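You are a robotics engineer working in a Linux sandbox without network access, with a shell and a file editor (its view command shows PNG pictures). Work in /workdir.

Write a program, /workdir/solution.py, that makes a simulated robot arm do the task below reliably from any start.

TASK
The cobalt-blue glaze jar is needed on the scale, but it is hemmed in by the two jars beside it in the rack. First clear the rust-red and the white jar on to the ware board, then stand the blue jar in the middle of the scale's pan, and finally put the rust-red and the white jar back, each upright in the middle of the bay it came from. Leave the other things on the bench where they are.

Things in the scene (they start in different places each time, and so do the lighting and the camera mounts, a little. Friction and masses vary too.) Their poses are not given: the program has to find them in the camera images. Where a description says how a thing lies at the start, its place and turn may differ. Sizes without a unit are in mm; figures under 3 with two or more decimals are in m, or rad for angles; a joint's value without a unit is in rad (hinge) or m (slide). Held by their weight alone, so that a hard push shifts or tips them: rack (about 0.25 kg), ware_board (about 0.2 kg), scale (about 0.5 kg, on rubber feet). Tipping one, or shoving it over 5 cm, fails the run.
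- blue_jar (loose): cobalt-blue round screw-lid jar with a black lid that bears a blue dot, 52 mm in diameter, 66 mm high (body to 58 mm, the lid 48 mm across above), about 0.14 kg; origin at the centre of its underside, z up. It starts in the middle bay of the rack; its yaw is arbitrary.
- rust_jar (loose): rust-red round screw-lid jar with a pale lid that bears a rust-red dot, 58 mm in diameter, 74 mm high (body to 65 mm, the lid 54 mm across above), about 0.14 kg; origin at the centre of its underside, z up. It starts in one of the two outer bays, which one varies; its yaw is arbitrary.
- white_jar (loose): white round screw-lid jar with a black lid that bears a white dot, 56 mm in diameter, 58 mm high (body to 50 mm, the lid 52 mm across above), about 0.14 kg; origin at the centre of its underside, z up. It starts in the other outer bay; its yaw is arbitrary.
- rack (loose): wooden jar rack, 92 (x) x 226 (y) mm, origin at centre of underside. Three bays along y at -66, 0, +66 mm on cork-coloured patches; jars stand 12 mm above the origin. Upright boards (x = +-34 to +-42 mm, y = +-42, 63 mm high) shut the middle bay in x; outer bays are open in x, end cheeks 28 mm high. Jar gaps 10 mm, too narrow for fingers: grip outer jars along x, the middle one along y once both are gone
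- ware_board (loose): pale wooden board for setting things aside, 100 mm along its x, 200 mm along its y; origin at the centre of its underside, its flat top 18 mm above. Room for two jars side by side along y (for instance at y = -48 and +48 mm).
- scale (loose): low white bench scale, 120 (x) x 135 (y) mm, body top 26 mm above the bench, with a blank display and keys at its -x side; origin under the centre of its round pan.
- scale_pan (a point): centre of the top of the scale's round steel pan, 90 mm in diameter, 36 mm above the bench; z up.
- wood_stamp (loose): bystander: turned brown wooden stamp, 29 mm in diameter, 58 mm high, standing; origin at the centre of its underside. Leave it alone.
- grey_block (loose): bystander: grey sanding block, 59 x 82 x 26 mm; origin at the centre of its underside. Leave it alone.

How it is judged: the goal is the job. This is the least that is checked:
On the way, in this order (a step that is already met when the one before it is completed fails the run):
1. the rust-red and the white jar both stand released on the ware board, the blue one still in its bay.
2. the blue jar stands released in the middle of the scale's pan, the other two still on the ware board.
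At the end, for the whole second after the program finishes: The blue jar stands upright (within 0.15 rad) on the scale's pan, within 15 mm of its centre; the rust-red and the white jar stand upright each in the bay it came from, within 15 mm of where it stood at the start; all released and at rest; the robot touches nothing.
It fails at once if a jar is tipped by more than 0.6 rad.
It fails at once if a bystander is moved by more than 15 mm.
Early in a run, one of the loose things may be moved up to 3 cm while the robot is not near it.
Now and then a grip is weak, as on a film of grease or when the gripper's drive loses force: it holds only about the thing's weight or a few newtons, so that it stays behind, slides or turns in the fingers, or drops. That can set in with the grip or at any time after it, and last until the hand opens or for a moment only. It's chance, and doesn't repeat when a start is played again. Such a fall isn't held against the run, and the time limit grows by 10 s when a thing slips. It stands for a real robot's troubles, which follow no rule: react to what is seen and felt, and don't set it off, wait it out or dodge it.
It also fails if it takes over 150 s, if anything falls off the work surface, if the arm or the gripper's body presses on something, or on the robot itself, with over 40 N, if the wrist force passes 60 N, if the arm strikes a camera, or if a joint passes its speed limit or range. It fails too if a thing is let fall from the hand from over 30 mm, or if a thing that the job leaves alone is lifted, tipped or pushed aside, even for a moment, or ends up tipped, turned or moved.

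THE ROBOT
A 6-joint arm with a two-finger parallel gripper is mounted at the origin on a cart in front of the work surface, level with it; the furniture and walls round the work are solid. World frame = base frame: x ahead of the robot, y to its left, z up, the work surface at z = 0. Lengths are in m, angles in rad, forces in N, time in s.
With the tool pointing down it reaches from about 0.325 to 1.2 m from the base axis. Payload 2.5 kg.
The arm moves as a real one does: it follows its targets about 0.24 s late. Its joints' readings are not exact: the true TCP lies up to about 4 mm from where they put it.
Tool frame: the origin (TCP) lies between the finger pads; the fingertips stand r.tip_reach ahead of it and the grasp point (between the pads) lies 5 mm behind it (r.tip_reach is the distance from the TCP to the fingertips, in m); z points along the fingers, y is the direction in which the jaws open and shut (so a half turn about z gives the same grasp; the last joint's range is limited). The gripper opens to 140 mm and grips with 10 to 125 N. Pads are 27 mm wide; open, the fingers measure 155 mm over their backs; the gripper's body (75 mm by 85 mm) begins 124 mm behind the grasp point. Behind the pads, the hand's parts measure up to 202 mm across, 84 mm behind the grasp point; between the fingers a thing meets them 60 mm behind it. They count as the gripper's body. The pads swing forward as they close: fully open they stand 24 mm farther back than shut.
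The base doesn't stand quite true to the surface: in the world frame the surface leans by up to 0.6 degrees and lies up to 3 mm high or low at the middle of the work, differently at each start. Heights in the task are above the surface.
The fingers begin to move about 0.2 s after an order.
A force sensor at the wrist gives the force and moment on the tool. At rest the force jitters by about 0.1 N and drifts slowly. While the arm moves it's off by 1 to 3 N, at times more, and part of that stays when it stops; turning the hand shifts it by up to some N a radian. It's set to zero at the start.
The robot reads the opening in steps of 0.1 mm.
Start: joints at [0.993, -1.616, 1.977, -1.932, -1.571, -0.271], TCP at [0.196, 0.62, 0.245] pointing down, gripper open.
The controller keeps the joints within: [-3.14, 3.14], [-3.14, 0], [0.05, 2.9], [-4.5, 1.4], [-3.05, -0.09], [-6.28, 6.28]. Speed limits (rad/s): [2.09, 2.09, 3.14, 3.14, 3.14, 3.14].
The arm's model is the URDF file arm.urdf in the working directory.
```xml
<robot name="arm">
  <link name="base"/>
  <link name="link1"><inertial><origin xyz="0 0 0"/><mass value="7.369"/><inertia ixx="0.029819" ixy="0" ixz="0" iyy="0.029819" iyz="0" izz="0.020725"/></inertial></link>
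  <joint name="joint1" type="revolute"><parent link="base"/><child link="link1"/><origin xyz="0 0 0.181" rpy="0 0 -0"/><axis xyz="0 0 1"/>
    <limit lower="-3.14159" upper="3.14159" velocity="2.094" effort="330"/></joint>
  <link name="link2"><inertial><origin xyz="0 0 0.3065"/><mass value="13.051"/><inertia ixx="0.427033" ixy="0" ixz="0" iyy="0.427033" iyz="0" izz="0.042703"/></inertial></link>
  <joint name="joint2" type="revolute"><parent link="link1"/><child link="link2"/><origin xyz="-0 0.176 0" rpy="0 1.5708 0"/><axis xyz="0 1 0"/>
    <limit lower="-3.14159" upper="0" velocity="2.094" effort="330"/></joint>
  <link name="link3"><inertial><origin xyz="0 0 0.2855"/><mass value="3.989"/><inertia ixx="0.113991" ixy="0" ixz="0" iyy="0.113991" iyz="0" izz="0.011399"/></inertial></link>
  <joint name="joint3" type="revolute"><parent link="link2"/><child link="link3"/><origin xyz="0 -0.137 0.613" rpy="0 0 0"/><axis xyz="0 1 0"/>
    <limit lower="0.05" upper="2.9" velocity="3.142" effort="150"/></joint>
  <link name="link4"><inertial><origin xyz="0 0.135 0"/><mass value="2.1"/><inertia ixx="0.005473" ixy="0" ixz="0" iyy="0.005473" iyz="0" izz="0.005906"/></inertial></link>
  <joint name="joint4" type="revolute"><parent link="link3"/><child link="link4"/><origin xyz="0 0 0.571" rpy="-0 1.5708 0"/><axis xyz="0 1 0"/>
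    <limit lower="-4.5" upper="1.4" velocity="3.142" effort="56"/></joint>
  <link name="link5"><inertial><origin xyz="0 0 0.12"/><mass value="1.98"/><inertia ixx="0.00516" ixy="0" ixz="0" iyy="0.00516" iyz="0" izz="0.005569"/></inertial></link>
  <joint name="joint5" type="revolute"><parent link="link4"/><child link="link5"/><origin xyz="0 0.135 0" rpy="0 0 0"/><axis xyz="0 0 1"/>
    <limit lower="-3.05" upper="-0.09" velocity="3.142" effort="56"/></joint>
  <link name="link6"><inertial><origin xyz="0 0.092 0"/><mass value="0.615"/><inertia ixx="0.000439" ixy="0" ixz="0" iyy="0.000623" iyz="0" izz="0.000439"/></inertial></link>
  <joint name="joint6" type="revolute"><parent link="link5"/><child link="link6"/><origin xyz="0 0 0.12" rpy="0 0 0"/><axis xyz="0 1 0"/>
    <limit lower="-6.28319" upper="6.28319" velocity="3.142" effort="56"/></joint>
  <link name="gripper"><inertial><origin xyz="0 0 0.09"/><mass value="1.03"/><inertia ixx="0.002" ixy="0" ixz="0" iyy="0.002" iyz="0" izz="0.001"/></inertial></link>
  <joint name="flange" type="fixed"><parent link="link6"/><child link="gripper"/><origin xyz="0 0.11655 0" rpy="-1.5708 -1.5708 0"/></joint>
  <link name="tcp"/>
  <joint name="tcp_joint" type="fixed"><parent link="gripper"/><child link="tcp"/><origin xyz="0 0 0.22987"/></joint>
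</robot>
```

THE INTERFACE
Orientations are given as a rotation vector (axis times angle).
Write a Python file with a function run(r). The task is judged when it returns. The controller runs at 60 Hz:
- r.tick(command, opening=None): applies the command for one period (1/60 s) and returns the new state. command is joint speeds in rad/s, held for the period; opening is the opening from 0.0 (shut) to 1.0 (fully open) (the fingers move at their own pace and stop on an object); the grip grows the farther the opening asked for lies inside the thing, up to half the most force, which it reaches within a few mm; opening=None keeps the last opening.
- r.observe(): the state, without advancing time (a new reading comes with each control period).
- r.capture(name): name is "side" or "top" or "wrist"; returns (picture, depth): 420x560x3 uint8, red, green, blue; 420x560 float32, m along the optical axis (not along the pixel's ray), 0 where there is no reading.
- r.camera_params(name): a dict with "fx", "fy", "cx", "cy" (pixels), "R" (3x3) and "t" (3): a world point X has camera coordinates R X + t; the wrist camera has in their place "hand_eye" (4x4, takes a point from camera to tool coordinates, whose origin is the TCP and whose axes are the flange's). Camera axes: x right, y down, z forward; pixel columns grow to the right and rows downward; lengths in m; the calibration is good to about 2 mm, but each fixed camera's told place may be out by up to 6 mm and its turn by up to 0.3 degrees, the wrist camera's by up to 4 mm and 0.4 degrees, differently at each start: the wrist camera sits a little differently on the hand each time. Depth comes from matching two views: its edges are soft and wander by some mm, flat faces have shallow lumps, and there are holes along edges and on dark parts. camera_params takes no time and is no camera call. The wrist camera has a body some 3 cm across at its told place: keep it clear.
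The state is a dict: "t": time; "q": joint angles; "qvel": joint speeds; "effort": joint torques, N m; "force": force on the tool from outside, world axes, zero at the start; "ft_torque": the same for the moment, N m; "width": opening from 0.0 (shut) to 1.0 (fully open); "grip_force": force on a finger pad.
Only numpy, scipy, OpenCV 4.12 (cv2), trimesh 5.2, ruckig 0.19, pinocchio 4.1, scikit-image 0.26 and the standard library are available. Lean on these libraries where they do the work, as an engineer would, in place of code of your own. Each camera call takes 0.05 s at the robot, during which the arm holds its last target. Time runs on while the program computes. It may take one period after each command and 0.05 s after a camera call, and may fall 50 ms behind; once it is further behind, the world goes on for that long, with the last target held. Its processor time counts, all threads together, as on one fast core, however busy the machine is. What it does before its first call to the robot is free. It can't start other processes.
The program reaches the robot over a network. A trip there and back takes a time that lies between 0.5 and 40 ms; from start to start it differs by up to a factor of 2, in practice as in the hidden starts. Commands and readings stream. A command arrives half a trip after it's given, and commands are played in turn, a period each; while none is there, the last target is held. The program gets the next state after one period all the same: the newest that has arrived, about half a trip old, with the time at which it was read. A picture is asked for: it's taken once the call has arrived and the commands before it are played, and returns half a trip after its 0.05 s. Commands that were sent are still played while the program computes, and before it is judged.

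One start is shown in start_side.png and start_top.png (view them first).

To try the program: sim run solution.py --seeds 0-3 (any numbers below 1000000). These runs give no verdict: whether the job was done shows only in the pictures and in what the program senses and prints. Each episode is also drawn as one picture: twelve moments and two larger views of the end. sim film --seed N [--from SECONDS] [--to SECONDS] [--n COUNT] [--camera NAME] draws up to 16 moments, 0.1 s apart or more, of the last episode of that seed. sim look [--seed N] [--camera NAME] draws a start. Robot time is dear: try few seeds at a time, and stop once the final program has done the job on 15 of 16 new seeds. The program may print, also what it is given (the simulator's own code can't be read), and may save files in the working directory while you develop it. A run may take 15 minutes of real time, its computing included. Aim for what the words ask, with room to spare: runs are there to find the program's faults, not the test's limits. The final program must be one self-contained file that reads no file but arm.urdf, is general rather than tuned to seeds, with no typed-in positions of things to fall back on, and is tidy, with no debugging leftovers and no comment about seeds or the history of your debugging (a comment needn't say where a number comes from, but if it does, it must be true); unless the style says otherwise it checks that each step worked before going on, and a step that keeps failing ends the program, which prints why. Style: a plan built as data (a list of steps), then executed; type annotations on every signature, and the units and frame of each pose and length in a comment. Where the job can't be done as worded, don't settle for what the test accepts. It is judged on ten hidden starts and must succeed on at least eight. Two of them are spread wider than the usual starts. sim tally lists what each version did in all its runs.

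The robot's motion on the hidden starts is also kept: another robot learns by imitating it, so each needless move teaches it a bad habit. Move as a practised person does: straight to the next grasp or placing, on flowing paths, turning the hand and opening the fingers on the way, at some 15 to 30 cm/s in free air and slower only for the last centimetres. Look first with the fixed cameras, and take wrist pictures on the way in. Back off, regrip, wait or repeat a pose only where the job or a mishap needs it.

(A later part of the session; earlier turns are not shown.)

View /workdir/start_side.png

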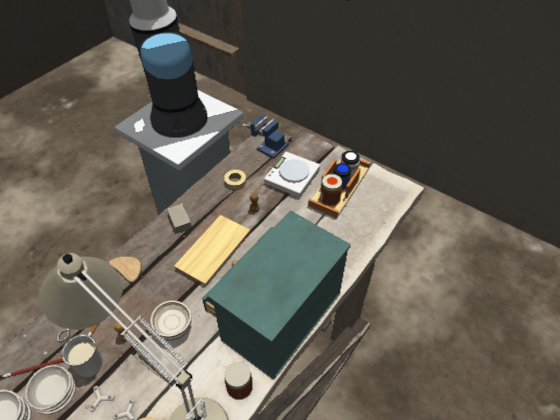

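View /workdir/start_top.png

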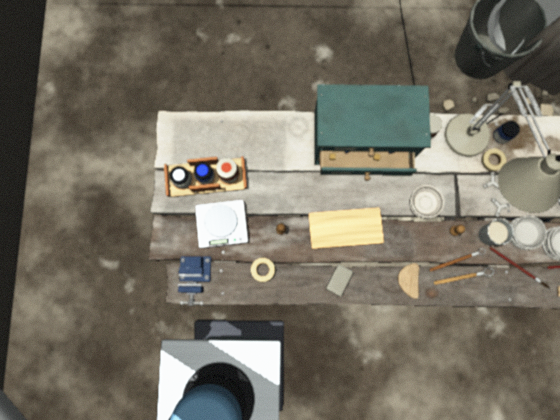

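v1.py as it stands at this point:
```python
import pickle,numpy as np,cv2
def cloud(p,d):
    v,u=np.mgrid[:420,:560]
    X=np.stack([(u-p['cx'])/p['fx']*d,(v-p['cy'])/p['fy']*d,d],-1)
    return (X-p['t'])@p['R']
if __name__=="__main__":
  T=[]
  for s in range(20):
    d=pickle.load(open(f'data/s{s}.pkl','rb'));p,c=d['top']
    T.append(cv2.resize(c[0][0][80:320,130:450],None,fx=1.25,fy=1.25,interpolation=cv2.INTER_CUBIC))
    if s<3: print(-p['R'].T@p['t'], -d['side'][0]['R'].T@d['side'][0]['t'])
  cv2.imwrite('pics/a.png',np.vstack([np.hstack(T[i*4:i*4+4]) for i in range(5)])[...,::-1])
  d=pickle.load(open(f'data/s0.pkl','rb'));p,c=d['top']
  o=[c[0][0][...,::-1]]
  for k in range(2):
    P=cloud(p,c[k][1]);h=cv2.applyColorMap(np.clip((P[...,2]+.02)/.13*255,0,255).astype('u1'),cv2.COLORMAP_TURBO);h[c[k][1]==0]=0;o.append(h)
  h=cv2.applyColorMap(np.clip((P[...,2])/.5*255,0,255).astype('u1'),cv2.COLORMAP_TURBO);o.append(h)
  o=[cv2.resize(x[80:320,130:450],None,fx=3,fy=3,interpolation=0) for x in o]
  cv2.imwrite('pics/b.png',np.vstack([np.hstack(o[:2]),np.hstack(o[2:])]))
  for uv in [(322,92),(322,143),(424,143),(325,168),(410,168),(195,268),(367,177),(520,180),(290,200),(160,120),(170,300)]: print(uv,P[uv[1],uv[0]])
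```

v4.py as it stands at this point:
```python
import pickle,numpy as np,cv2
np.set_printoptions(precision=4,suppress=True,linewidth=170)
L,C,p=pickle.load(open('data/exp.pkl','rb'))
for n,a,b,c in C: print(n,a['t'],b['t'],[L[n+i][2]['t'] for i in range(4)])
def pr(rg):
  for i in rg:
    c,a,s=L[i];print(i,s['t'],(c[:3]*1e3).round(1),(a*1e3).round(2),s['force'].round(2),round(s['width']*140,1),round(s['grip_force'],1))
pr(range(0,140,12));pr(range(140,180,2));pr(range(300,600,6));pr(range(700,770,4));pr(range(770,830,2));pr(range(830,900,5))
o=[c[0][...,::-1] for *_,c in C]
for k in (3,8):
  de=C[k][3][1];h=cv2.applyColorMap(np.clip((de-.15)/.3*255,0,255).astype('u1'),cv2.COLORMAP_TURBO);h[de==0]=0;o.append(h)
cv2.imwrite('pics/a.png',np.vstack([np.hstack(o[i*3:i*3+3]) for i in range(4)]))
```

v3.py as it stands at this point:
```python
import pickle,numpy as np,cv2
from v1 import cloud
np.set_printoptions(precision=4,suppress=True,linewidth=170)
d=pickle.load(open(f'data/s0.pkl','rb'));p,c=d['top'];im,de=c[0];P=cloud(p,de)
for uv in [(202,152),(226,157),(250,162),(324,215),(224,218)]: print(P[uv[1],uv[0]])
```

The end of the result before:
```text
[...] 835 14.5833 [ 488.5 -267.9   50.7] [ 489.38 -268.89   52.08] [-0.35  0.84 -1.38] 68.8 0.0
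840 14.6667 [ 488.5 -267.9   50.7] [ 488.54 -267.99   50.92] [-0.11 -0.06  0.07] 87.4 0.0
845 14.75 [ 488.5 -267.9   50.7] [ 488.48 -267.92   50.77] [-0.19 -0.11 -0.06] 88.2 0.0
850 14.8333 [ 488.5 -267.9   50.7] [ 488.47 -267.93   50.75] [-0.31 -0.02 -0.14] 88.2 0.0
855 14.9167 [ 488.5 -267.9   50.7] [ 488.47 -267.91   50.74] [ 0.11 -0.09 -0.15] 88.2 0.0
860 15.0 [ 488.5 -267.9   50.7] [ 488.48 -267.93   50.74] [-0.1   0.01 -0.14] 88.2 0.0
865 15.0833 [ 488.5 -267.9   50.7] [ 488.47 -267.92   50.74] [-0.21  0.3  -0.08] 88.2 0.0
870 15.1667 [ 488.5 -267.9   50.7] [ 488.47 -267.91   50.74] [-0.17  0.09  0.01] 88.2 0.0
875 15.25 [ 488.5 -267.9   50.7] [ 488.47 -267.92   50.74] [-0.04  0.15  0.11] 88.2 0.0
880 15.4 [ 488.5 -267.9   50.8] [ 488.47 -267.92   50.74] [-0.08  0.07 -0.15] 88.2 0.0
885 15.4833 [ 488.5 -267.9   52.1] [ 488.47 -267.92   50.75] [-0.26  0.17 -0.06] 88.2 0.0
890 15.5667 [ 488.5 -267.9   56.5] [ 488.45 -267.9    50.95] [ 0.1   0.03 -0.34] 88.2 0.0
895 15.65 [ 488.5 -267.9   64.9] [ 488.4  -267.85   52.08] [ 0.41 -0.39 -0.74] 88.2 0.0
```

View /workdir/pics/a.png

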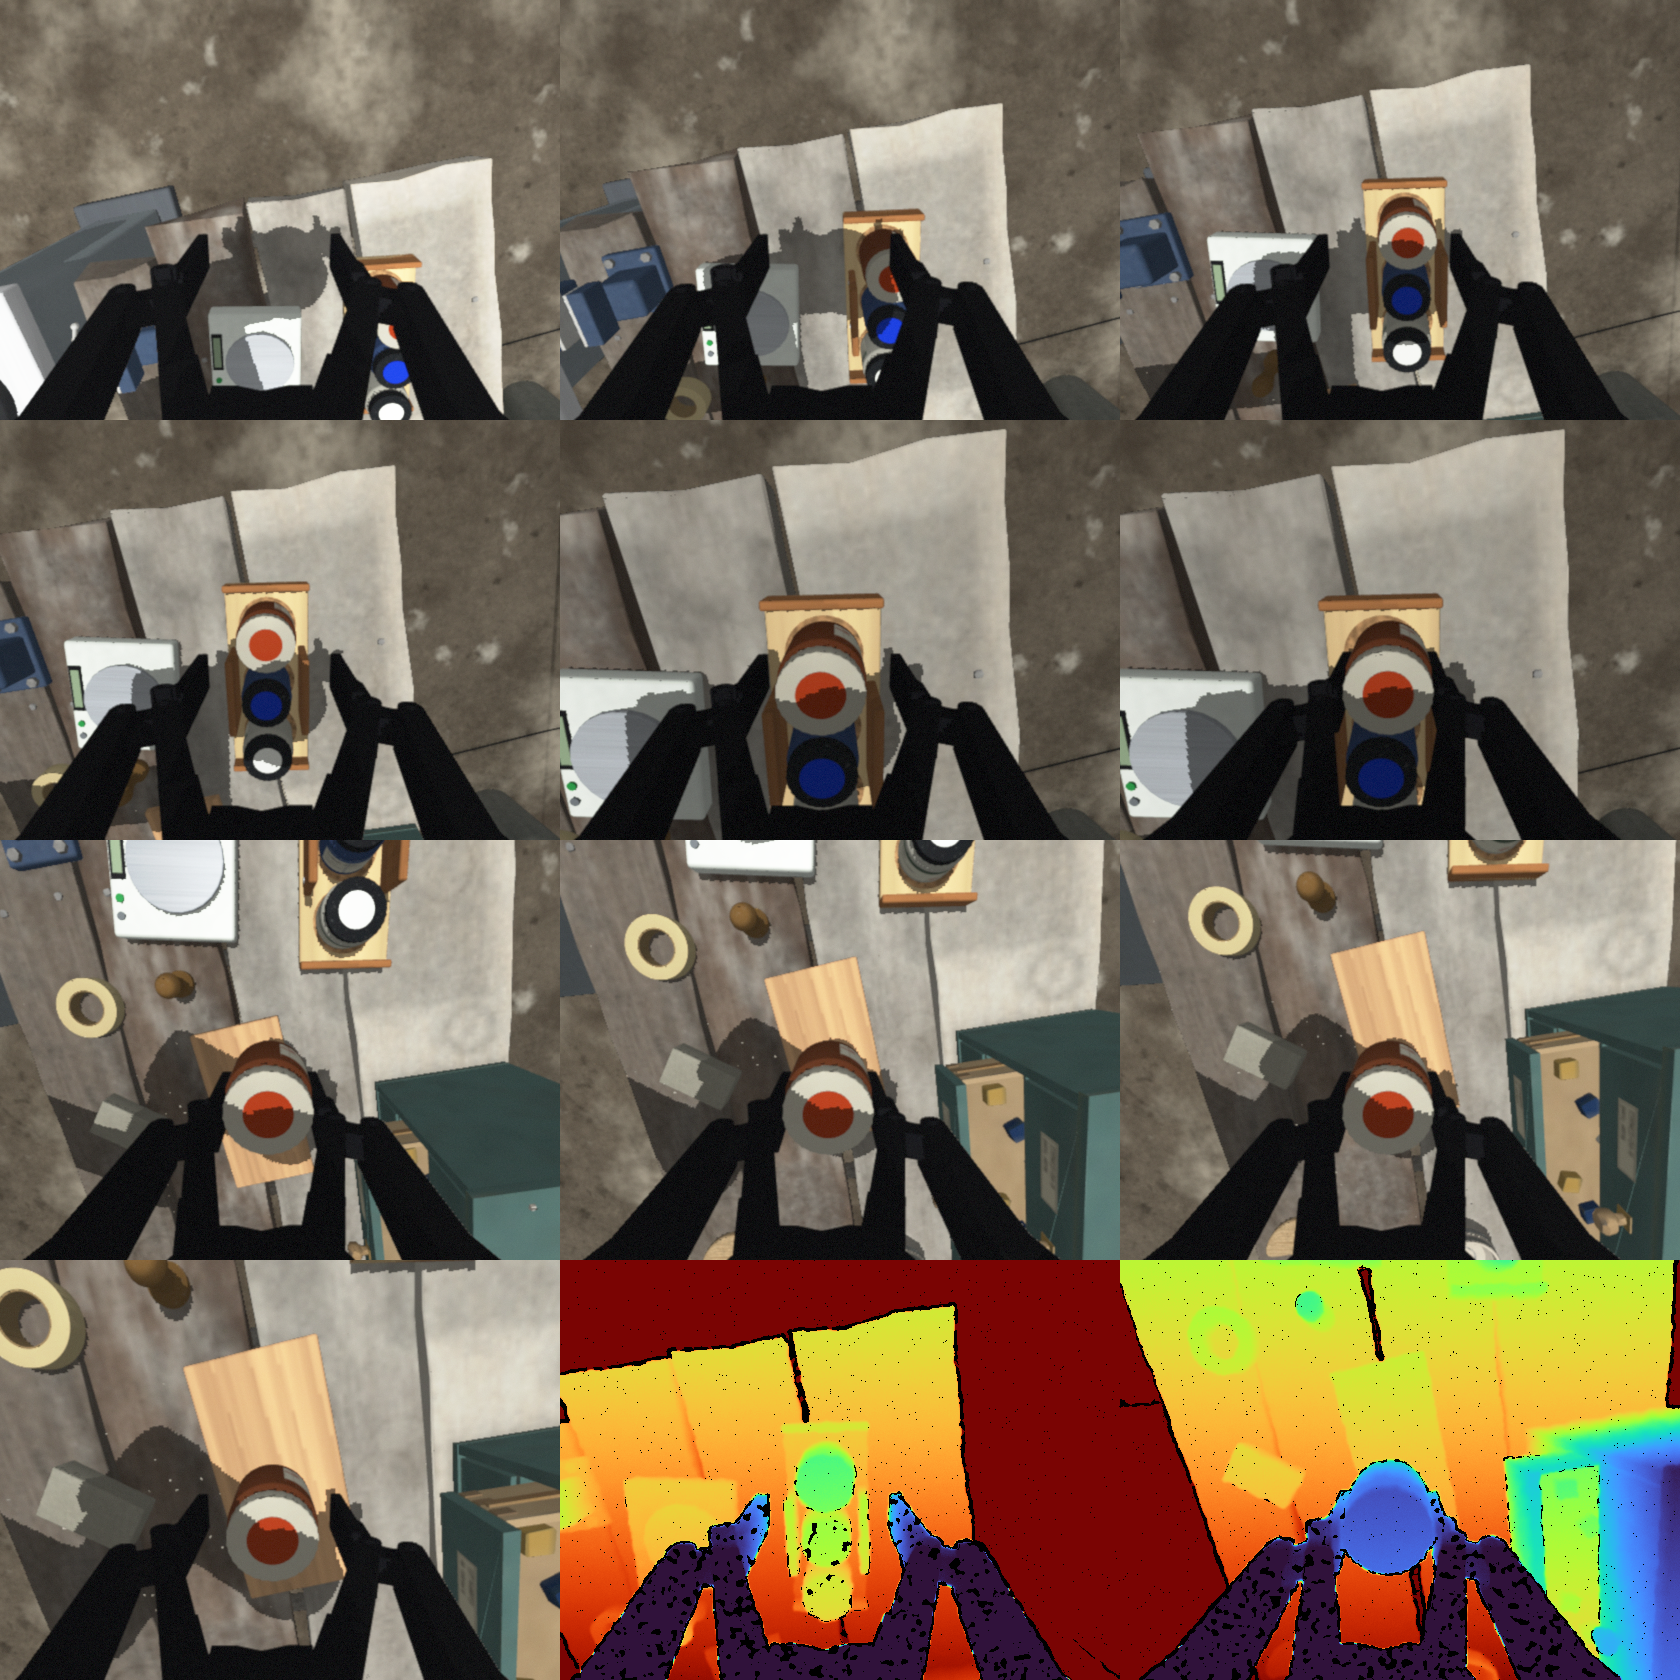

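```bash
cd /workdir; cat > solution.py <<'E'
"""Clear two jars from a rack, stand the third on a scale, and put the two back.

Units are m, rad, N and s throughout.  Frames:
  world    the robot's base: x ahead, y left, z up, the bench near z = 0;
  fixture  that of the rack, the ware board or the scale, as the task defines it;
  hand     origin at the TCP, x towards the wrist camera, y along the jaws, z up.
The tool always points down, so a "pose" is (x, y, z, yaw): the TCP in the world
frame (m) and the heading of the hand's x axis about the world's z (rad).
"""
import itertools
from collections import deque
from dataclasses import dataclass, field
from typing import Any, Callable, Optional

import cv2
import numpy as np
import pinocchio as pin
import ruckig
from scipy.optimize import least_squares

Array = np.ndarray

# Timing (s)
PERIOD = 1 / 60
SERVO_LEAD = 0.12        # targets lead the path by this, against the arm's sluggishness
PICTURE_AGE = 0.045      # age of a picture relative to the state that follows it
LOOK_AHEAD = 0.2         # the wrist picture is asked for this long before the crossing ends
ALIGN_ALLOWANCE = 0.38   # a correction this short is done before the hand is down among things
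BRAKE_TIME = 0.25

# Motion limits
SPEED, ACCELERATION, JERK = 0.28, 0.8, 4.0   # m/s, m/s^2, m/s^3 in free air
DESCENT_SPEED = 0.16     # m/s
TOUCH_SPEED = 0.006      # m/s, feeling for the surface under a jar
TURN_RADIUS = 0.15       # m of travel that one rad of turning counts as

# Heights and clearances (m)
MARGIN = 0.008           # least vertical gap over anything on the way
SIDE_MARGIN = 0.018      # things this near the hand, sideways, count as on the way
CORNER = 0.035           # extra height in which a path's corners are rounded
STAMP_HEIGHT = 0.058     # the stamp is too slim to measure, so every path clears this
LEAST_DESCENT = 0.04     # leaves room for a jar that has slid down in the fingers
TOUCH_ABOVE, TOUCH_BELOW = 0.002, 0.008   # span about the seen surface that is felt through

# Gripper
FULL_OPENING = 0.14      # m
PLAY = 0.028             # m, the jaws open this much wider than a jar
SQUEEZE = 0.010          # m, the jaws are ordered this far inside a jar
GRIP_SHARE = 0.48        # TCP height over a jar's underside, as a share of its height
FIRM_GRIP = 25.0         # N on a pad
TOUCH_FORCE = 3.0        # N upwards: the jar has met the surface
BUMP_FORCE = 12.0        # N: the hand has met something it should not

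# Checks
PLACE_TOLERANCE = 0.008  # m, sideways from the middle of a spot
UPRIGHT = 0.15           # rad
ATTEMPTS = 4

RACK_FLOOR, BOARD_TOP, PAN_TOP = 0.012, 0.018, 0.036   # m, z in the fixture's frame
BAY_Y, SLOT_Y = 0.066, 0.048                           # m, |y| in the rack's and the board's frame

# Solids that stand on a fixture's z = 0, in its frame (m):
# (centre x, centre y, half size x, half size y, corner radius, top z)
RACK_SOLIDS = ((0, 0, 0.046, 0.113, 0, RACK_FLOOR),
               (0.038, 0, 0.004, 0.042, 0, 0.063), (-0.038, 0, 0.004, 0.042, 0, 0.063),
               (0, 0.109, 0.046, 0.004, 0, 0.028), (0, -0.109, 0.046, 0.004, 0, 0.028))
BOARD_SOLIDS = ((0, 0, 0.05, 0.1, 0, BOARD_TOP),)
SCALE_SOLIDS = ((-0.008, 0, 0.06, 0.0675, 0.004, 0.026), (0, 0, 0.045, 0.045, 0.045, PAN_TOP))


class Mishap(Exception):
    """A step went wrong; the message says how."""


@dataclass(eq=False)
class Jar:
    name: str
    diameter: float   # m
    height: float     # m
    dot: float        # m, diameter of the dot on the lid
    base: Array = field(default_factory=lambda: np.zeros(3))   # centre of underside, world, m


@dataclass(eq=False)
class Fixture:
    name: str
    solids: tuple
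    pose: Array       # origin (world, m) and yaw (rad)
    slope: Array = field(default_factory=lambda: np.zeros(2))  # rise along its x and y, m/m

    def to_world(self, local: Array) -> Array:
        """Points from the fixture's frame to the world's (m)."""
        points = turned(local, self.pose[3]) + self.pose[:3]
        points[..., 2] += local[..., :2] @ self.slope
        return points

    def to_local(self, points: Array) -> Array:
        """Points from the world's frame to the fixture's (m)."""
        local = turned(points - self.pose[:3], -self.pose[3])
        local[..., 2] -= local[..., :2] @ self.slope
        return local


@dataclass(frozen=True)
class Spot:
    """A place for a jar to stand."""
    name: str
    fixture: Fixture
    y: float               # m, fixture frame (x is 0)
    z: float               # m, fixture frame
    yaw: Optional[float]   # rad, the hand's yaw in the fixture frame; None if any will do

    def position(self) -> Array:
        """The middle of the spot (world, m)."""
        return self.fixture.to_world(np.array([0.0, self.y, self.z]))


@dataclass(frozen=True)
class Step:
    """One entry of the plan: carry a jar from one spot to another."""
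    jar: Jar
    source: Spot
    target: Spot


@dataclass(frozen=True)
class Sighting:
    base: Array   # centre of the jar's underside, world, m
    tilt: float   # rad from upright


# ------------------------------------------------------------------ geometry

def turned(points: Array, yaw: float) -> Array:
    """Points (m) turned by yaw (rad) about the z axis of their frame."""
    return points @ pin.rpy.rpyToMatrix(0.0, 0.0, float(yaw)).T


def upwards(height: float) -> Array:
    """The change of pose that raises the TCP by height (m, world)."""
    return np.array([0.0, 0.0, height, 0.0])


def outline_distance(points: Array, solid: tuple) -> Array:
    """Signed sideways distance (m) from a solid's outline to points in its frame (m)."""
    x, y, half_x, half_y, radius, _ = solid
    dx = np.abs(points[:, 0] - x) - half_x + radius
    dy = np.abs(points[:, 1] - y) - half_y + radius
    return corner_distance(dx, dy) - radius


def corner_distance(a: Array, b: Array) -> Array:
    """Signed distance (m) from a right-angled corner, given those from its two faces (m)."""
    return np.sqrt(np.maximum(a, 0) ** 2 + np.maximum(b, 0) ** 2) + np.minimum(np.maximum(a, b), 0)


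def top_points(solid: tuple) -> Array:
    """Points about 8 mm apart on the top of a solid (m, in its frame)."""
    x, y, half_x, half_y, _, top = solid
    xs, ys = (np.linspace(-half, half, 2 * int(half / 0.008) + 3) for half in (half_x, half_y))
    points = np.stack(np.meshgrid(x + xs, y + ys, top), -1).reshape(-1, 3)
    return points[outline_distance(points, solid) < 0.002]


def fit_plane(points: Array, band: float) -> Array:
    """(a, b, c) of the plane z = a x + b y + c on which most points (m) lie to within band (m)."""
    terms = np.c_[points[:, :2], np.ones(len(points))]
    plane = np.array([0.0, 0.0, np.median(points[:, 2])])
    for _ in range(4):
        error = np.abs(terms @ plane - points[:, 2])
        near = error <= max(band, np.median(error))
        plane = np.linalg.lstsq(terms[near], points[near, 2], rcond=None)[0]
    return plane


# ---------------------------------------------------------------- perception

class View:
    """One colour and depth picture, with every pixel placed in the world."""

    def __init__(self, colour: Array, depth: Array, lens: dict, camera: Array) -> None:
        """depth is in m; camera (4x4) takes camera coordinates to the world's (m)."""
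        self.colour, self.valid = colour, depth > 0
        self.origin = camera[:3, 3]   # world, m
        intrinsic = np.array([[lens["fx"], 0, lens["cx"]], [0, lens["fy"], lens["cy"]], [0, 0, 1]])
        self.to_ray = camera[:3, :3] @ np.linalg.inv(intrinsic)
        rows, columns = np.indices(depth.shape, dtype=np.float32)
        self.points = cv2.transform(cv2.merge([columns * depth, rows * depth, depth]),
                                    np.c_[self.to_ray, self.origin])   # world, m

    def on_plane(self, pixels: Array, plane: Array) -> Array:
        """Where the rays of pixels (column, row) meet a plane from fit_plane (world, m)."""
        rays = np.c_[pixels, np.ones(len(pixels))] @ self.to_ray.T
        normal = np.array([-plane[0], -plane[1], 1.0])
        return self.origin + rays * ((plane[2] - normal @ self.origin) / (rays @ normal))[:, None]


def dot_masks(colour: Array, jar: Jar) -> list[Array]:
    """Masks of the colour of a jar's dot, from lax to strict, to suit shade as well as glare."""
    red, green, blue = cv2.split(cv2.GaussianBlur(colour, (3, 3), 0.6).astype(np.float32))
    if jar.name == "white":
        least = np.minimum(np.minimum(red, green), blue)
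        grey = least > 0.7 * np.maximum(red, blue)
        return [grey & (least > level) for level in (50, 75, 120, 170)]
    main, other = (red, blue) if jar.name == "rust-red" else (blue, red)
    ratio = main / (np.maximum(green, other) + 8)
    return [ratio > level for level in (1.35, 1.7, 2.1)]


def find_jar(view: View, jar: Jar, near: Array, reach: float) -> Optional[Sighting]:
    """The jar, known by the dot on its lid, within reach (m) sideways of near (world, m)."""
    best, best_misfit = None, 0.3
    for mask in dot_masks(view.colour, jar):
        for outline in cv2.findContours(mask.astype(np.uint8), cv2.RETR_LIST, cv2.CHAIN_APPROX_NONE)[0]:
            if not 20 < len(outline) < 300 or cv2.contourArea(outline, True) > -0.06 * len(outline) ** 2:
                continue   # the wrong size, ragged, or a hole
            left, top, width, height = cv2.boundingRect(outline)
            patch = cv2.drawContours(np.zeros((height, width), np.uint8), [outline], 0, 1, -1,
                                     offset=(-left, -top))
            pixels = cv2.findNonZero(patch)[:, 0] + (left, top)
            index = pixels[:, 1], pixels[:, 0]
            points = view.points[index][view.valid[index]]
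            if len(points) < 0.3 * len(pixels):
                continue
            middle = np.median(points, axis=0)
            if np.linalg.norm(middle[:2] - near[:2]) > reach or middle[2] < jar.height - 0.015:
                continue
            plane = fit_plane(points, 0.003)
            dot = view.on_plane(pixels, plane)
            diameters = 4 * np.sqrt(np.linalg.eigvalsh(np.cov(dot.T))[1:])
            misfit = (abs(diameters.mean() - jar.dot) + 1.5 * np.ptp(diameters)) / jar.dot
            if misfit < best_misfit:
                tilt = float(np.arctan(np.hypot(*plane[:2])))
                # A slight tilt cannot be told from the lumps in the depth.
                axis = np.append(-plane[:2] * (tilt > UPRIGHT and len(pixels) > 300), 1.0)
                base = dot.mean(axis=0) - jar.height * axis / np.linalg.norm(axis)
                best, best_misfit = Sighting(base, tilt), misfit
    return best


def fit_fixture(view: View, fixture: Fixture, jars: list[Jar]) -> bool:
    """Fit the fixture's shape to the depth near its last pose; False if it is not seen there."""
    points = view.points[view.valid & (np.abs(view.points[..., 2] - 0.025) < 0.05)]
    points = points[np.abs(points[:, :2] - fixture.pose[:2].astype(np.float32)).max(axis=1) < 0.17]
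    points = points[outline_distance(fixture.to_local(points), fixture.solids[0]) < 0.04]
    points = points[np.random.default_rng(0).permutation(len(points))[:4000]].astype(float)
    for jar in jars:
        points = points[np.linalg.norm(points[:, :2] - jar.base[:2], axis=1) > jar.diameter / 2 + 0.004]
    if len(points) < 500:
        return False

    def moved(change: Array) -> Fixture:
        """change: of the pose (world; m, rad), then the slope (m/m) and the bench's z (fixture, m)."""
        return Fixture(fixture.name, fixture.solids, fixture.pose + change[:4], change[4:6])

    def distances(change: Array, cloud: Array) -> Array:
        """Signed distances (m) of cloud (world, m) from the moved fixture and the bench."""
        local = moved(change).to_local(cloud)
        return np.min([local[:, 2] - change[6]]
                      + [corner_distance(outline_distance(local, solid), local[:, 2] - solid[5])
                         for solid in fixture.solids], axis=0)

    def residuals(change: Array) -> Array:
        """The distances (m), and a weak pull that keeps what the view does not show."""
        return np.append(distances(change, points), 0.05 * change)

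    rise = np.median(distances(np.zeros(7), points))
    shifts = np.linspace(-0.036, 0.036, 9)   # m, world
    start = min((np.array([x, y, rise, 0, 0, 0, 0]) for x, y in itertools.product(shifts, shifts)),
                key=lambda c: np.minimum(np.abs(distances(c, points[:1000])), 0.008).sum() + np.hypot(*c[:2]))
    change = least_squares(residuals, start, loss="cauchy", f_scale=0.002, max_nfev=15, ftol=1e-3,
                           x_scale=[1, 1, 1, 10, 10, 10, 1]).x
    found = moved(change)
    over = points[outline_distance(found.to_local(points), fixture.solids[0]) < 0]
    if len(over) < 100 or np.mean(np.abs(distances(change, over)) < 0.005) < 0.7:
        return False
    fixture.pose, fixture.slope = found.pose, found.slope
    return True


def find_slab(view: View, name: str, solids: tuple, mask: Array) -> Fixture:
    """A rough pose of the flat fixture whose top is the patch of mask that best has its size."""
    mask = cv2.morphologyEx(mask.astype(np.uint8), cv2.MORPH_CLOSE, np.ones((2, 2), np.uint8))
    mask = cv2.morphologyEx(mask, cv2.MORPH_OPEN, np.ones((7, 7), np.uint8))
    count, labels, stats, _ = cv2.connectedComponentsWithStats(mask)
    options = []
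    for label in range(1, count):
        if stats[label, cv2.CC_STAT_AREA] > 500:
            centre, size, degrees = cv2.minAreaRect(view.points[(labels == label) & view.valid][:, :2].copy())
            for quarter in range(4):
                yaw = np.radians(degrees + 90 * quarter)
                origin = np.append(centre, 0.0) - turned(np.array([*solids[0][:2], 0.0]), yaw)
                misfit = np.abs(np.sort(size) - 2 * np.sort(solids[0][2:4])).sum()
                fixture = Fixture(name, solids, np.append(origin, yaw))
                local = fixture.to_local(view.points[(labels == label) & view.valid])
                tops = np.max([solid[5] * (outline_distance(local, solid) < 0) for solid in solids], axis=0)
                error = local[:, 2] - tops
                options.append((misfit + np.abs(error - np.median(error)).mean(), fixture))
    if not options:
        raise Mishap(f"the {name} is not in view")
    return min(options, key=lambda option: option[0])[1]


class Scene:
    """What is known of the things on the bench."""

    def __init__(self, view: View) -> None:
        """Find everything in a picture from the top camera."""
        self.blue = Jar("blue", 0.052, 0.066, 0.029)
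        self.outer = [Jar("rust-red", 0.058, 0.074, 0.031), Jar("white", 0.056, 0.058, 0.030)]
        self.jars = [self.blue, *self.outer]
        for jar in self.jars:
            sighting = find_jar(view, jar, self.blue.base, np.inf if jar is self.blue else 1.6 * BAY_Y)
            if sighting is None:
                raise Mishap(f"the {jar.name} jar is not in view")
            jar.base = sighting.base

        level = view.valid & (np.abs(view.points[..., 2]) < 0.02)
        bench = fit_plane(view.points[level][::10], 0.004)
        heights = np.where(view.valid, view.points[..., 2] - view.points[..., :2] @ bench[:2] - bench[2], 0)
        hue, saturation, _ = cv2.split(cv2.cvtColor(view.colour, cv2.COLOR_RGB2HSV))
        wooden = (np.abs(heights - BOARD_TOP) < 0.008) & (saturation > 35) & (hue > 5) & (hue < 40)
        whitish = (heights > 0.016) & (heights < PAN_TOP + 0.008) & (saturation < 70)
        row = self.outer[0].base - self.outer[1].base
        self.rack = Fixture("rack", RACK_SOLIDS, np.array([*self.blue.base[:2], 0, np.arctan2(-row[0], row[1])]))
        self.board = find_slab(view, "ware board", BOARD_SOLIDS, wooden)
        self.scale = find_slab(view, "scale", SCALE_SOLIDS, whitish & ~wooden)
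        self.fixtures = [self.rack, self.board, self.scale]

        self.clutter = view.points[heights > 0.015][::2].astype(float)   # everything else: world, m
        for fixture in self.fixtures:
            if not fit_fixture(view, fixture, self.jars):
                raise Mishap(f"the {fixture.name} cannot be made out")
            self.clutter = self.clutter[outline_distance(fixture.to_local(self.clutter), fixture.solids[0]) > 0.01]

    def others(self, jar: Optional[Jar]) -> list[Jar]:
        return [other for other in self.jars if other is not jar]

    def obstacles(self, without: Optional[Jar], poses: Array) -> Array:
        """Points (world, m) on the tops of the things that the hand could meet at or between poses."""
        parts = [self.clutter]
        parts += [fixture.to_world(top_points(solid)) for fixture in self.fixtures for solid in fixture.solids]
        parts += [jar.base + top_points((0, 0, *[jar.diameter / 2] * 3, jar.height)) for jar in self.others(without)]
        points = np.concatenate(parts)
        low, high = poses[:, :2].min(axis=0) - 0.13, poses[:, :2].max(axis=0) + 0.13
        return points[np.all((points[:, :2] > low) & (points[:, :2] < high), axis=1)]


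# ----------------------------------------------------------------- clearance

def hand_solids(opening: float, tip_reach: float) -> list[tuple]:
    """Pads, knuckles, body and camera (hand frame, m) at an opening (m); the last entry is the lowest z."""
    return [(0, 0, 0.014, opening / 2 + 0.011, 0, -tip_reach),
            (0, 0, 0.019, opening / 2 + 0.038, 0, 0.048),
            (0, 0, 0.045, 0.08, 0.02, 0.11),
            (0.084, 0, 0.02, 0.025, 0, 0.19)]


def lowest_height(pose: Array, solids: list[tuple], obstacles: Array) -> float:
    """The TCP's z (world, m) at which the hand's solids, over pose, come down on obstacles (world, m)."""
    local = turned(obstacles - [pose[0], pose[1], 0], -pose[3])
    return max(np.max(local[outline_distance(local, solid) < SIDE_MARGIN, 2], initial=STAMP_HEIGHT) - solid[5]
               for solid in solids)


def roomiest_yaw(pose: Array, solids: list[tuple], obstacles: Array) -> float:
    """The yaw (rad, world) nearest to that of pose which leaves the hand room among obstacles (world, m)."""
    def merit(turn: float) -> float:
        local = turned(obstacles - pose[:3], -pose[3] - turn)
        room = min(np.min(outline_distance(local[local[:, 2] > solid[5] - 0.004], solid), initial=0.009)
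                   for solid in solids)
        return room - 0.006 * abs(turn)

    return pose[3] + max(np.radians(np.arange(-90, 91, 7.5)), key=merit)


# -------------------------------------------------------------------- motion

def stroke(change: Array, speed: float = SPEED) -> Array:
    """A jerk-limited change of pose (world; m, rad) at up to speed (m/s), as one increment a period."""
    length = max(np.linalg.norm(change[:3]), TURN_RADIUS * abs(change[3]), 1e-6)
    task, profile = ruckig.InputParameter(1), ruckig.Trajectory(1)
    task.current_position, task.target_position = [0.0], [length]
    task.max_velocity, task.max_acceleration, task.max_jerk = [speed], [ACCELERATION], [JERK]
    ruckig.Ruckig(1).calculate(task, profile)
    times = np.minimum(np.arange(0, profile.duration + PERIOD, PERIOD), profile.duration)
    return np.outer(np.diff([profile.at_time(t)[0][0] for t in times]) / length, change)


def periods(seconds: float) -> int:
    return round(seconds / PERIOD)


class Arm:
    """Plays strokes that add up where they overlap, so that corners are rounded."""

    def __init__(self, robot: Any) -> None:
        self.robot = robot
        self.model = pin.buildModelFromUrdf("arm.urdf")
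        self.data = self.model.createData()
        self.tcp = self.model.getFrameId("tcp")
        self.state = robot.observe()
        self.history = deque([self.state], maxlen=30)
        self.joints = np.array(self.state["q"])   # rad, the controller's targets
        self.pose = self.measured_pose()          # where the path has got to
        self.pending = np.zeros((0, 4))           # increments of the pose still to play
        self.opening = FULL_OPENING               # m, as ordered

    def tool(self, joints: Array) -> pin.SE3:
        """The tool's frame in the world (m) at joints (rad)."""
        pin.framesForwardKinematics(self.model, self.data, joints)
        return self.data.oMf[self.tcp].copy()

    def measured_pose(self, joints: Optional[Array] = None) -> Array:
        """The pose (world; m, rad) at joints (rad), by default the newest reading."""
        tool = self.tool(self.state["q"] if joints is None else joints)
        return np.append(tool.translation, np.arctan2(tool.rotation[1, 0], tool.rotation[0, 0]))

    def end_pose(self) -> Array:
        """The pose (world; m, rad) once all pending strokes are played."""
        return self.pose + self.pending.sum(axis=0)

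    def gap(self) -> float:
        """The measured opening of the jaws (m)."""
        return self.state["width"] * FULL_OPENING

    def add(self, increments: Array, delay: int = 0) -> None:
        """Lay a stroke over the pending ones, starting in delay periods."""
        end = delay + len(increments)
        self.pending = np.pad(self.pending, ((0, max(0, end - len(self.pending))), (0, 0)))
        self.pending[delay:end] += increments

    def tick(self) -> None:
        increment = self.pending[:1].sum(axis=0)
        self.pending = self.pending[1:]
        self.pose = self.pose + increment
        aim = self.pose + increment * SERVO_LEAD / PERIOD
        goal = pin.SE3(pin.rpy.rpyToMatrix(np.pi, 0.0, aim[3]), aim[:3])
        joints = self.joints
        for _ in range(2):
            error = pin.log6(self.tool(joints).actInv(goal)).vector
            joints = joints + np.linalg.solve(pin.computeFrameJacobian(self.model, self.data, joints, self.tcp), error)
        speeds = (joints - self.joints) / PERIOD
        speeds /= max(1.0, np.max(np.abs(speeds) / (0.85 * self.model.velocityLimit)))
        self.joints = self.joints + speeds * PERIOD
        self.state = self.robot.tick(speeds, self.opening / FULL_OPENING)
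        self.history.append(self.state)

    def play(self, count: Optional[int] = None, until: Optional[Callable[[], bool]] = None) -> bool:
        """Run for count periods (by default, all that is pending); True if until ended it early."""
        for _ in range(len(self.pending) if count is None else count):
            self.tick()
            if until is not None and until():
                return True
        return False

    def brake(self) -> None:
        """Come smoothly to rest and give up the rest of the path."""
        self.pending = np.outer(np.linspace(1, 0, periods(BRAKE_TIME)), self.pending[:1].sum(axis=0))
        self.play(2 * periods(BRAKE_TIME))

    def stop_pressing(self) -> None:
        """Give up the path and take the target, which runs ahead, back to the arm's height."""
        self.pending = np.zeros((0, 4))
        self.pose[2] = self.measured_pose()[2]

    def top_view(self) -> View:
        lens = self.robot.camera_params("top")
        camera = pin.SE3(np.array(lens["R"]), np.array(lens["t"])).inverse()
        return View(*self.robot.capture("top"), lens, camera.homogeneous)

    def wrist_view(self) -> tuple[View, Array]:
        """A wrist picture and the pose (world; m, rad) at the moment it was taken."""
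        lens = self.robot.camera_params("wrist")
        colour, depth = self.robot.capture("wrist")
        self.state = self.robot.observe()
        self.history.append(self.state)
        times = [state["t"] for state in self.history]
        joints = np.array([np.interp(times[-1] - PICTURE_AGE, times, angles)
                           for angles in np.transpose([state["q"] for state in self.history])])
        camera = self.tool(joints).homogeneous @ lens["hand_eye"]
        return View(colour, depth, lens, camera), self.measured_pose(joints)
E
cat > t1.py <<'E'
import pickle,time,numpy as np,cv2,pinocchio as pin
import solution as S
cv2.setNumThreads(1)
np.set_printoptions(precision=1,suppress=True,linewidth=170)
acc={'rack':[],'scale':[],'ware board':[]}
for s in range(20):
  d=pickle.load(open(f'data/s{s}.pkl','rb'));p,c=d['top']
  for k in range(2):
    t=time.process_time()
    v=S.View(*c[k],p,pin.SE3(p['R'],p['t']).inverse().homogeneous)
    try: sc=S.Scene(v)
    except S.Mishap as e: print(s,e);continue
    print(s,round(time.process_time()-t,2),*[f.pose*[1e3,1e3,1e3,57.3] for f in sc.fixtures],*[sc.rack.to_local(j.base)*1e3 for j in sc.jars])
    for f in sc.fixtures:
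      g=np.stack(np.meshgrid(np.arange(-130,130,.5),np.arange(-130,130,.5),{'rack':28,'scale':36,'ware board':18}[f.name]),-1)[:,:,0]/1e3
      r=(f.to_world(g)-v.origin)@np.linalg.inv(v.to_ray).T;uv=(r[...,:2]/r[...,2:]).astype('f4')
      acc[f.name].append(cv2.remap(v.colour,uv,None,1))
o=[]
for f in sc.fixtures:
  im=np.mean(acc[f.name],0).astype('u1')[...,::-1].copy()
  for x,y,a,b,r,_ in f.solids:
    if r>.02: cv2.circle(im,(260,260),90,(0,0,255))
    else: cv2.rectangle(im,(round(260+(x-a)*2e3),round(260+(y-b)*2e3)),(round(260+(x+a)*2e3),round(260+(y+b)*2e3)),(0,0,255))
  o.append(im)
cv2.imwrite('pics/a.png',np.hstack(o))
E
cat > t2.py <<'E'
import pickle,time,numpy as np,cv2,pinocchio as pin
import solution as S
np.set_printoptions(precision=1,suppress=True,linewidth=170)
L,C,p=pickle.load(open('data/exp.pkl','rb'))
m=pin.buildModelFromUrdf('arm.urdf');dd=m.createData()
d=pickle.load(open(f'data/s0.pkl','rb'));pt,c=d['top'];sc=S.Scene(S.View(*c[0],pt,pin.SE3(pt['R'],pt['t']).inverse().homogeneous))
for i,(n,a,b,c) in enumerate(C):
  for age in ((0,.05) if i in(0,1,2,6,7) else (0,)):
    q=b['q']+(a['q']-b['q'])*age/(b['t']-a['t']);pin.framesForwardKinematics(m,dd,q);T=dd.oMf[m.getFrameId('tcp')].homogeneous
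    v=S.View(*c,p,T@p['hand_eye']);print(i,age,end=' ');t=time.process_time()
    for j in sc.jars:
      s=S.find_jar(v,j,j.base,1);print(j.name,s and (s.base*1e3),s and round(s.tilt,2),end=' ')
    print(round(time.process_time()-t,3));print('      ',end='')
    for f in sc.fixtures:
      g=S.Fixture(f.name,f.solids,f.pose.copy());t=time.process_time()
      if S.fit_fixture(v,g,sc.jars): print(f.name,g.pose*[1e3,1e3,1e3,57.3],g.slope*1e3,round(time.process_time()-t,3),end=' ')
    print()
E
export OMP_NUM_THREADS=1; python3 t1.py; python3 t2.py
```

View /workdir/pics/a.png

```text
0 the blue jar is not in view
0 the blue jar is not in view
1 0.13 [ 655.1  -60.5    3.2 -167.7] [ 495.4 -324.1   -1.1  179.7] [481.    3.9   0.5   1.6] [0.4 0.3 5.6] [ 1.6 66.3  9.1] [  3.3 -65.    7. ]
1 0.13 [ 652.8  -60.     2.9 -167.8] [ 494.9 -323.    -1.5  178.8] [483.    4.7  -0.1   2.7] [-2.1  1.3  5. ] [-0.4 67.4 10.5] [  0.8 -64.1   5.7]
2 0.11 [697.  -81.6   6.8 -18.7] [ 384.3 -371.8    4.3  171.6] [550.9  70.2   6.4 349.9] [ 2.1 -3.5  8.5] [ 1.9 61.8  7.9] [  1.4 -69.8  10.7]
2 the blue jar is not in view
3 0.11 [ 696.3  -37.1   10.7 -171.5] [ 440.2 -359.8    6.4  173.8] [545.6 -46.1   8.    4.1] [ 2.7  1.4 13. ] [-2.8 68.1  9.8] [  0.1 -64.6   7. ]
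3 the blue jar is not in view
4 the blue jar is not in view
4 0.1 [590.    8.5   2.2  -4.1] [ 510.7 -350.8    1.8  172.5] [460.2  73.1   1.7 359.7] [ 0.3  2.2 12.4] [ 1.8 64.2  9.2] [  3.  -66.    9.5]
5 0.11 [ 592.  -109.2    0.9  163.7] [502.9  95.7   1.7 171.2] [ 378.6 -284.8   -2.   354.5] [ 1.3  0.6 12.4] [ 4.3 66.1 12. ] [  3.4 -65.3   8.9]
5 0.12 [ 590.  -111.2    2.9  163.2] [502.4  94.8   1.6 172.8] [ 377.2 -287.3   -1.8  354.3] [-0.6 -1.9  9.1] [ 2.  63.7 10.9] [  2.6 -67.9   6.6]
6 the blue jar is not in view
6 the blue jar is not in view
7 0.13 [678.5 -63.9   4.  -13.5] [ 507.1 -292.2   -3.3    6.5] [536.3  35.4   1.1 354.3] [-2.9 -1.   8.3] [-1.6 64.2  8.2] [ -4.5 -68.7  10.7]
7 0.13 [678.2 -64.2   1.7 -12.2] [ 506.9 -290.6   -3.4    4.7] [534.5  34.    0.6 354.6] [-3.1 -0.9 11.5] [ 0.3 64.6  9.6] [ -5.4 -68.1  11.6]
8 0.11 [678.  -46.    6.9   4.2] [459.3  51.6   6.1 177.9] [ 357.8 -288.3    6.   357. ] [0.2 0.8 4.8] [ 2.1 66.   5.8] [  0.2 -66.    6.5]
8 the blue jar is not in view
9 the blue jar is not in view
9 the blue jar is not in view
10 0.11 [688.1 -54.6   3.   -6.8] [ 500.9 -317.5   -1.3    6.3] [497.3  16.6   4.7 353.9] [1.4 0.  5.3] [ 1.3 63.6  8.4] [  2.1 -67.6  12.4]
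10 the blue jar is not in view
11 0.11 [615.2  51.3  -3.5 -12.3] [476.8  76.   -7.3 173.5] [ 446.7 -297.1   -6.2   -1.1] [-1.7 -2.8  8.7] [-2.4 66.   9.8] [ -2.4 -66.2   6.6]
11 0.1 [614.6  50.9  -4.8 -12.4] [477.5  73.2  -6.  173. ] [ 445.4 -297.1   -5.9   -1. ] [-1.7 -1.7 10.7] [-2.3 66.2 12.1] [ -2.  -65.7   8.2]
12 0.11 [585.9 -64.2   3.3 -12.3] [ 440.7 -380.8    1.2  173.9] [463.   55.1   0.2 360.9] [-2.3  0.4 13.5] [ 1.4 68.   7.7] [  1.3 -63.6  13.3]
12 0.11 [585.8 -64.1   3.8 -11.9] [ 441.9 -381.4    0.8  172.5] [461.7  55.    0.2   0.2] [-2.4  0.1 12.9] [ 1.9 68.   6.6] [  1.2 -63.9  11.8]
13 0.11 [646.5  -4.5  -0.2 -12.7] [ 489.4 -282.5   -1.6  171.8] [484.6   9.   -1.9   6.6] [ 0.4  0.2 10.6] [-4.  67.4  9. ] [  3.6 -65.1   8.8]
13 0.12 [646.6  -5.3  -0.1 -12.2] [ 489.2 -281.2   -1.5  170.3] [485.6   7.7  -1.    7.7] [-0.3  1.  10.9] [-3.5 68.4  8.4] [  2.6 -64.5   9. ]
14 0.11 [ 673.   -59.     5.5 -176.9] [458.1  87.5   1.8   3.3] [ 520.1 -373.7    4.7  353.1] [ 2.  -0.8  9.1] [ 1.1 64.7 11.5] [  0.7 -67.9  11.2]
14 0.11 [ 673.4  -58.3    4.2 -177.1] [457.3  87.7   1.3   4. ] [ 519.  -373.5    5.1  351.8] [1.5 0.1 7.3] [ 1.2 65.8 12.1] [  1.  -67.3  11.6]
15 0.12 [642.5 -16.6   4.9  -7.4] [478.7   1.6   0.8 178.4] [ 404.  -291.9   -0.3    6.8] [-0.4 -6.3 10.2] [-3.  63.3  9.5] [ -0.4 -68.5   9.9]
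15 0.12 [641.9 -15.8   5.   -7.2] [479.1   1.4   0.9 176.8] [ 403.3 -293.3   -0.4    4.9] [ 0.3 -6.9  9.5] [-2.  62.6  9. ] [ -0.2 -69.4  10.7]
16 0.1 [645.1  11.1   7.8   5.8] [ 480.  -318.2    8.1    4.8] [510.9  58.4   4.9   5. ] [2.6 1.3 8.2] [-3.5 65.1 11.7] [ -0.2 -66.1   9.6]
16 the blue jar is not in view
17 0.12 [691.5 -67.4   5.   -9.7] [540.2  17.8   1.3   0.9] [ 476.8 -305.5    0.1    0.7] [ 0.6 -0.6  7.3] [-2.9 63.3 10.3] [ -3.  -67.5  10. ]
17 0.12 [691.1 -67.2   4.5  -9.9] [539.6  20.1   2.2 179.2] [ 475.6 -304.2   -0.4    2.6] [ 1.2 -0.9  7.6] [-2.8 63.1 10.7] [ -2.7 -67.7  11.9]
18 0.1 [685.8 -76.2   6.6 -23.5] [529.9 -22.8   2.2   1.4] [ 528.3 -382.5    1.1    6.4] [ 0.4 -0.7 10.4] [-2.6 62.9 10.9] [  0.1 -67.3   8.2]
18 0.1 [685.1 -76.6   6.5 -22.7] [529.3 -21.5   2.    2.2] [ 526.6 -382.4    1.3    7.9] [ 0.1 -0.7 12.5] [-1.1 63.8 10.4] [ -0.8 -66.7   7.6]
19 the blue jar is not in view
19 0.1 [675.  -76.1  -2.4 151.1] [464.3  -4.1  -5.7   1.6] [ 518.3 -281.6   -7.6  359.6] [ 0.6  1.8 10. ] [ 2.9 66.7 12. ] [  3.4 -64.9  11. ]
Traceback (most recent call last):
  File "/workdir/t2.py", line 6, in <module>
    d=pickle.load(open(f'data/s0.pkl','rb'));pt,c=d['top'];sc=S.Scene(S.View(*c[0],pt,pin.SE3(pt['R'],pt['t']).inverse().homogeneous))
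                                                              ~~~~~~~^^^^^^^^^^^^^^^^^^^^^^^^^^^^^^^^^^^^^^^^^^^^^^^^^^^^^^^^^^^^^^^^^
  File "/workdir/solution.py", line 315, in __init__
    raise Mishap(f"the {jar.name} jar is not in view")
solution.Mishap: the blue jar is not in view
```

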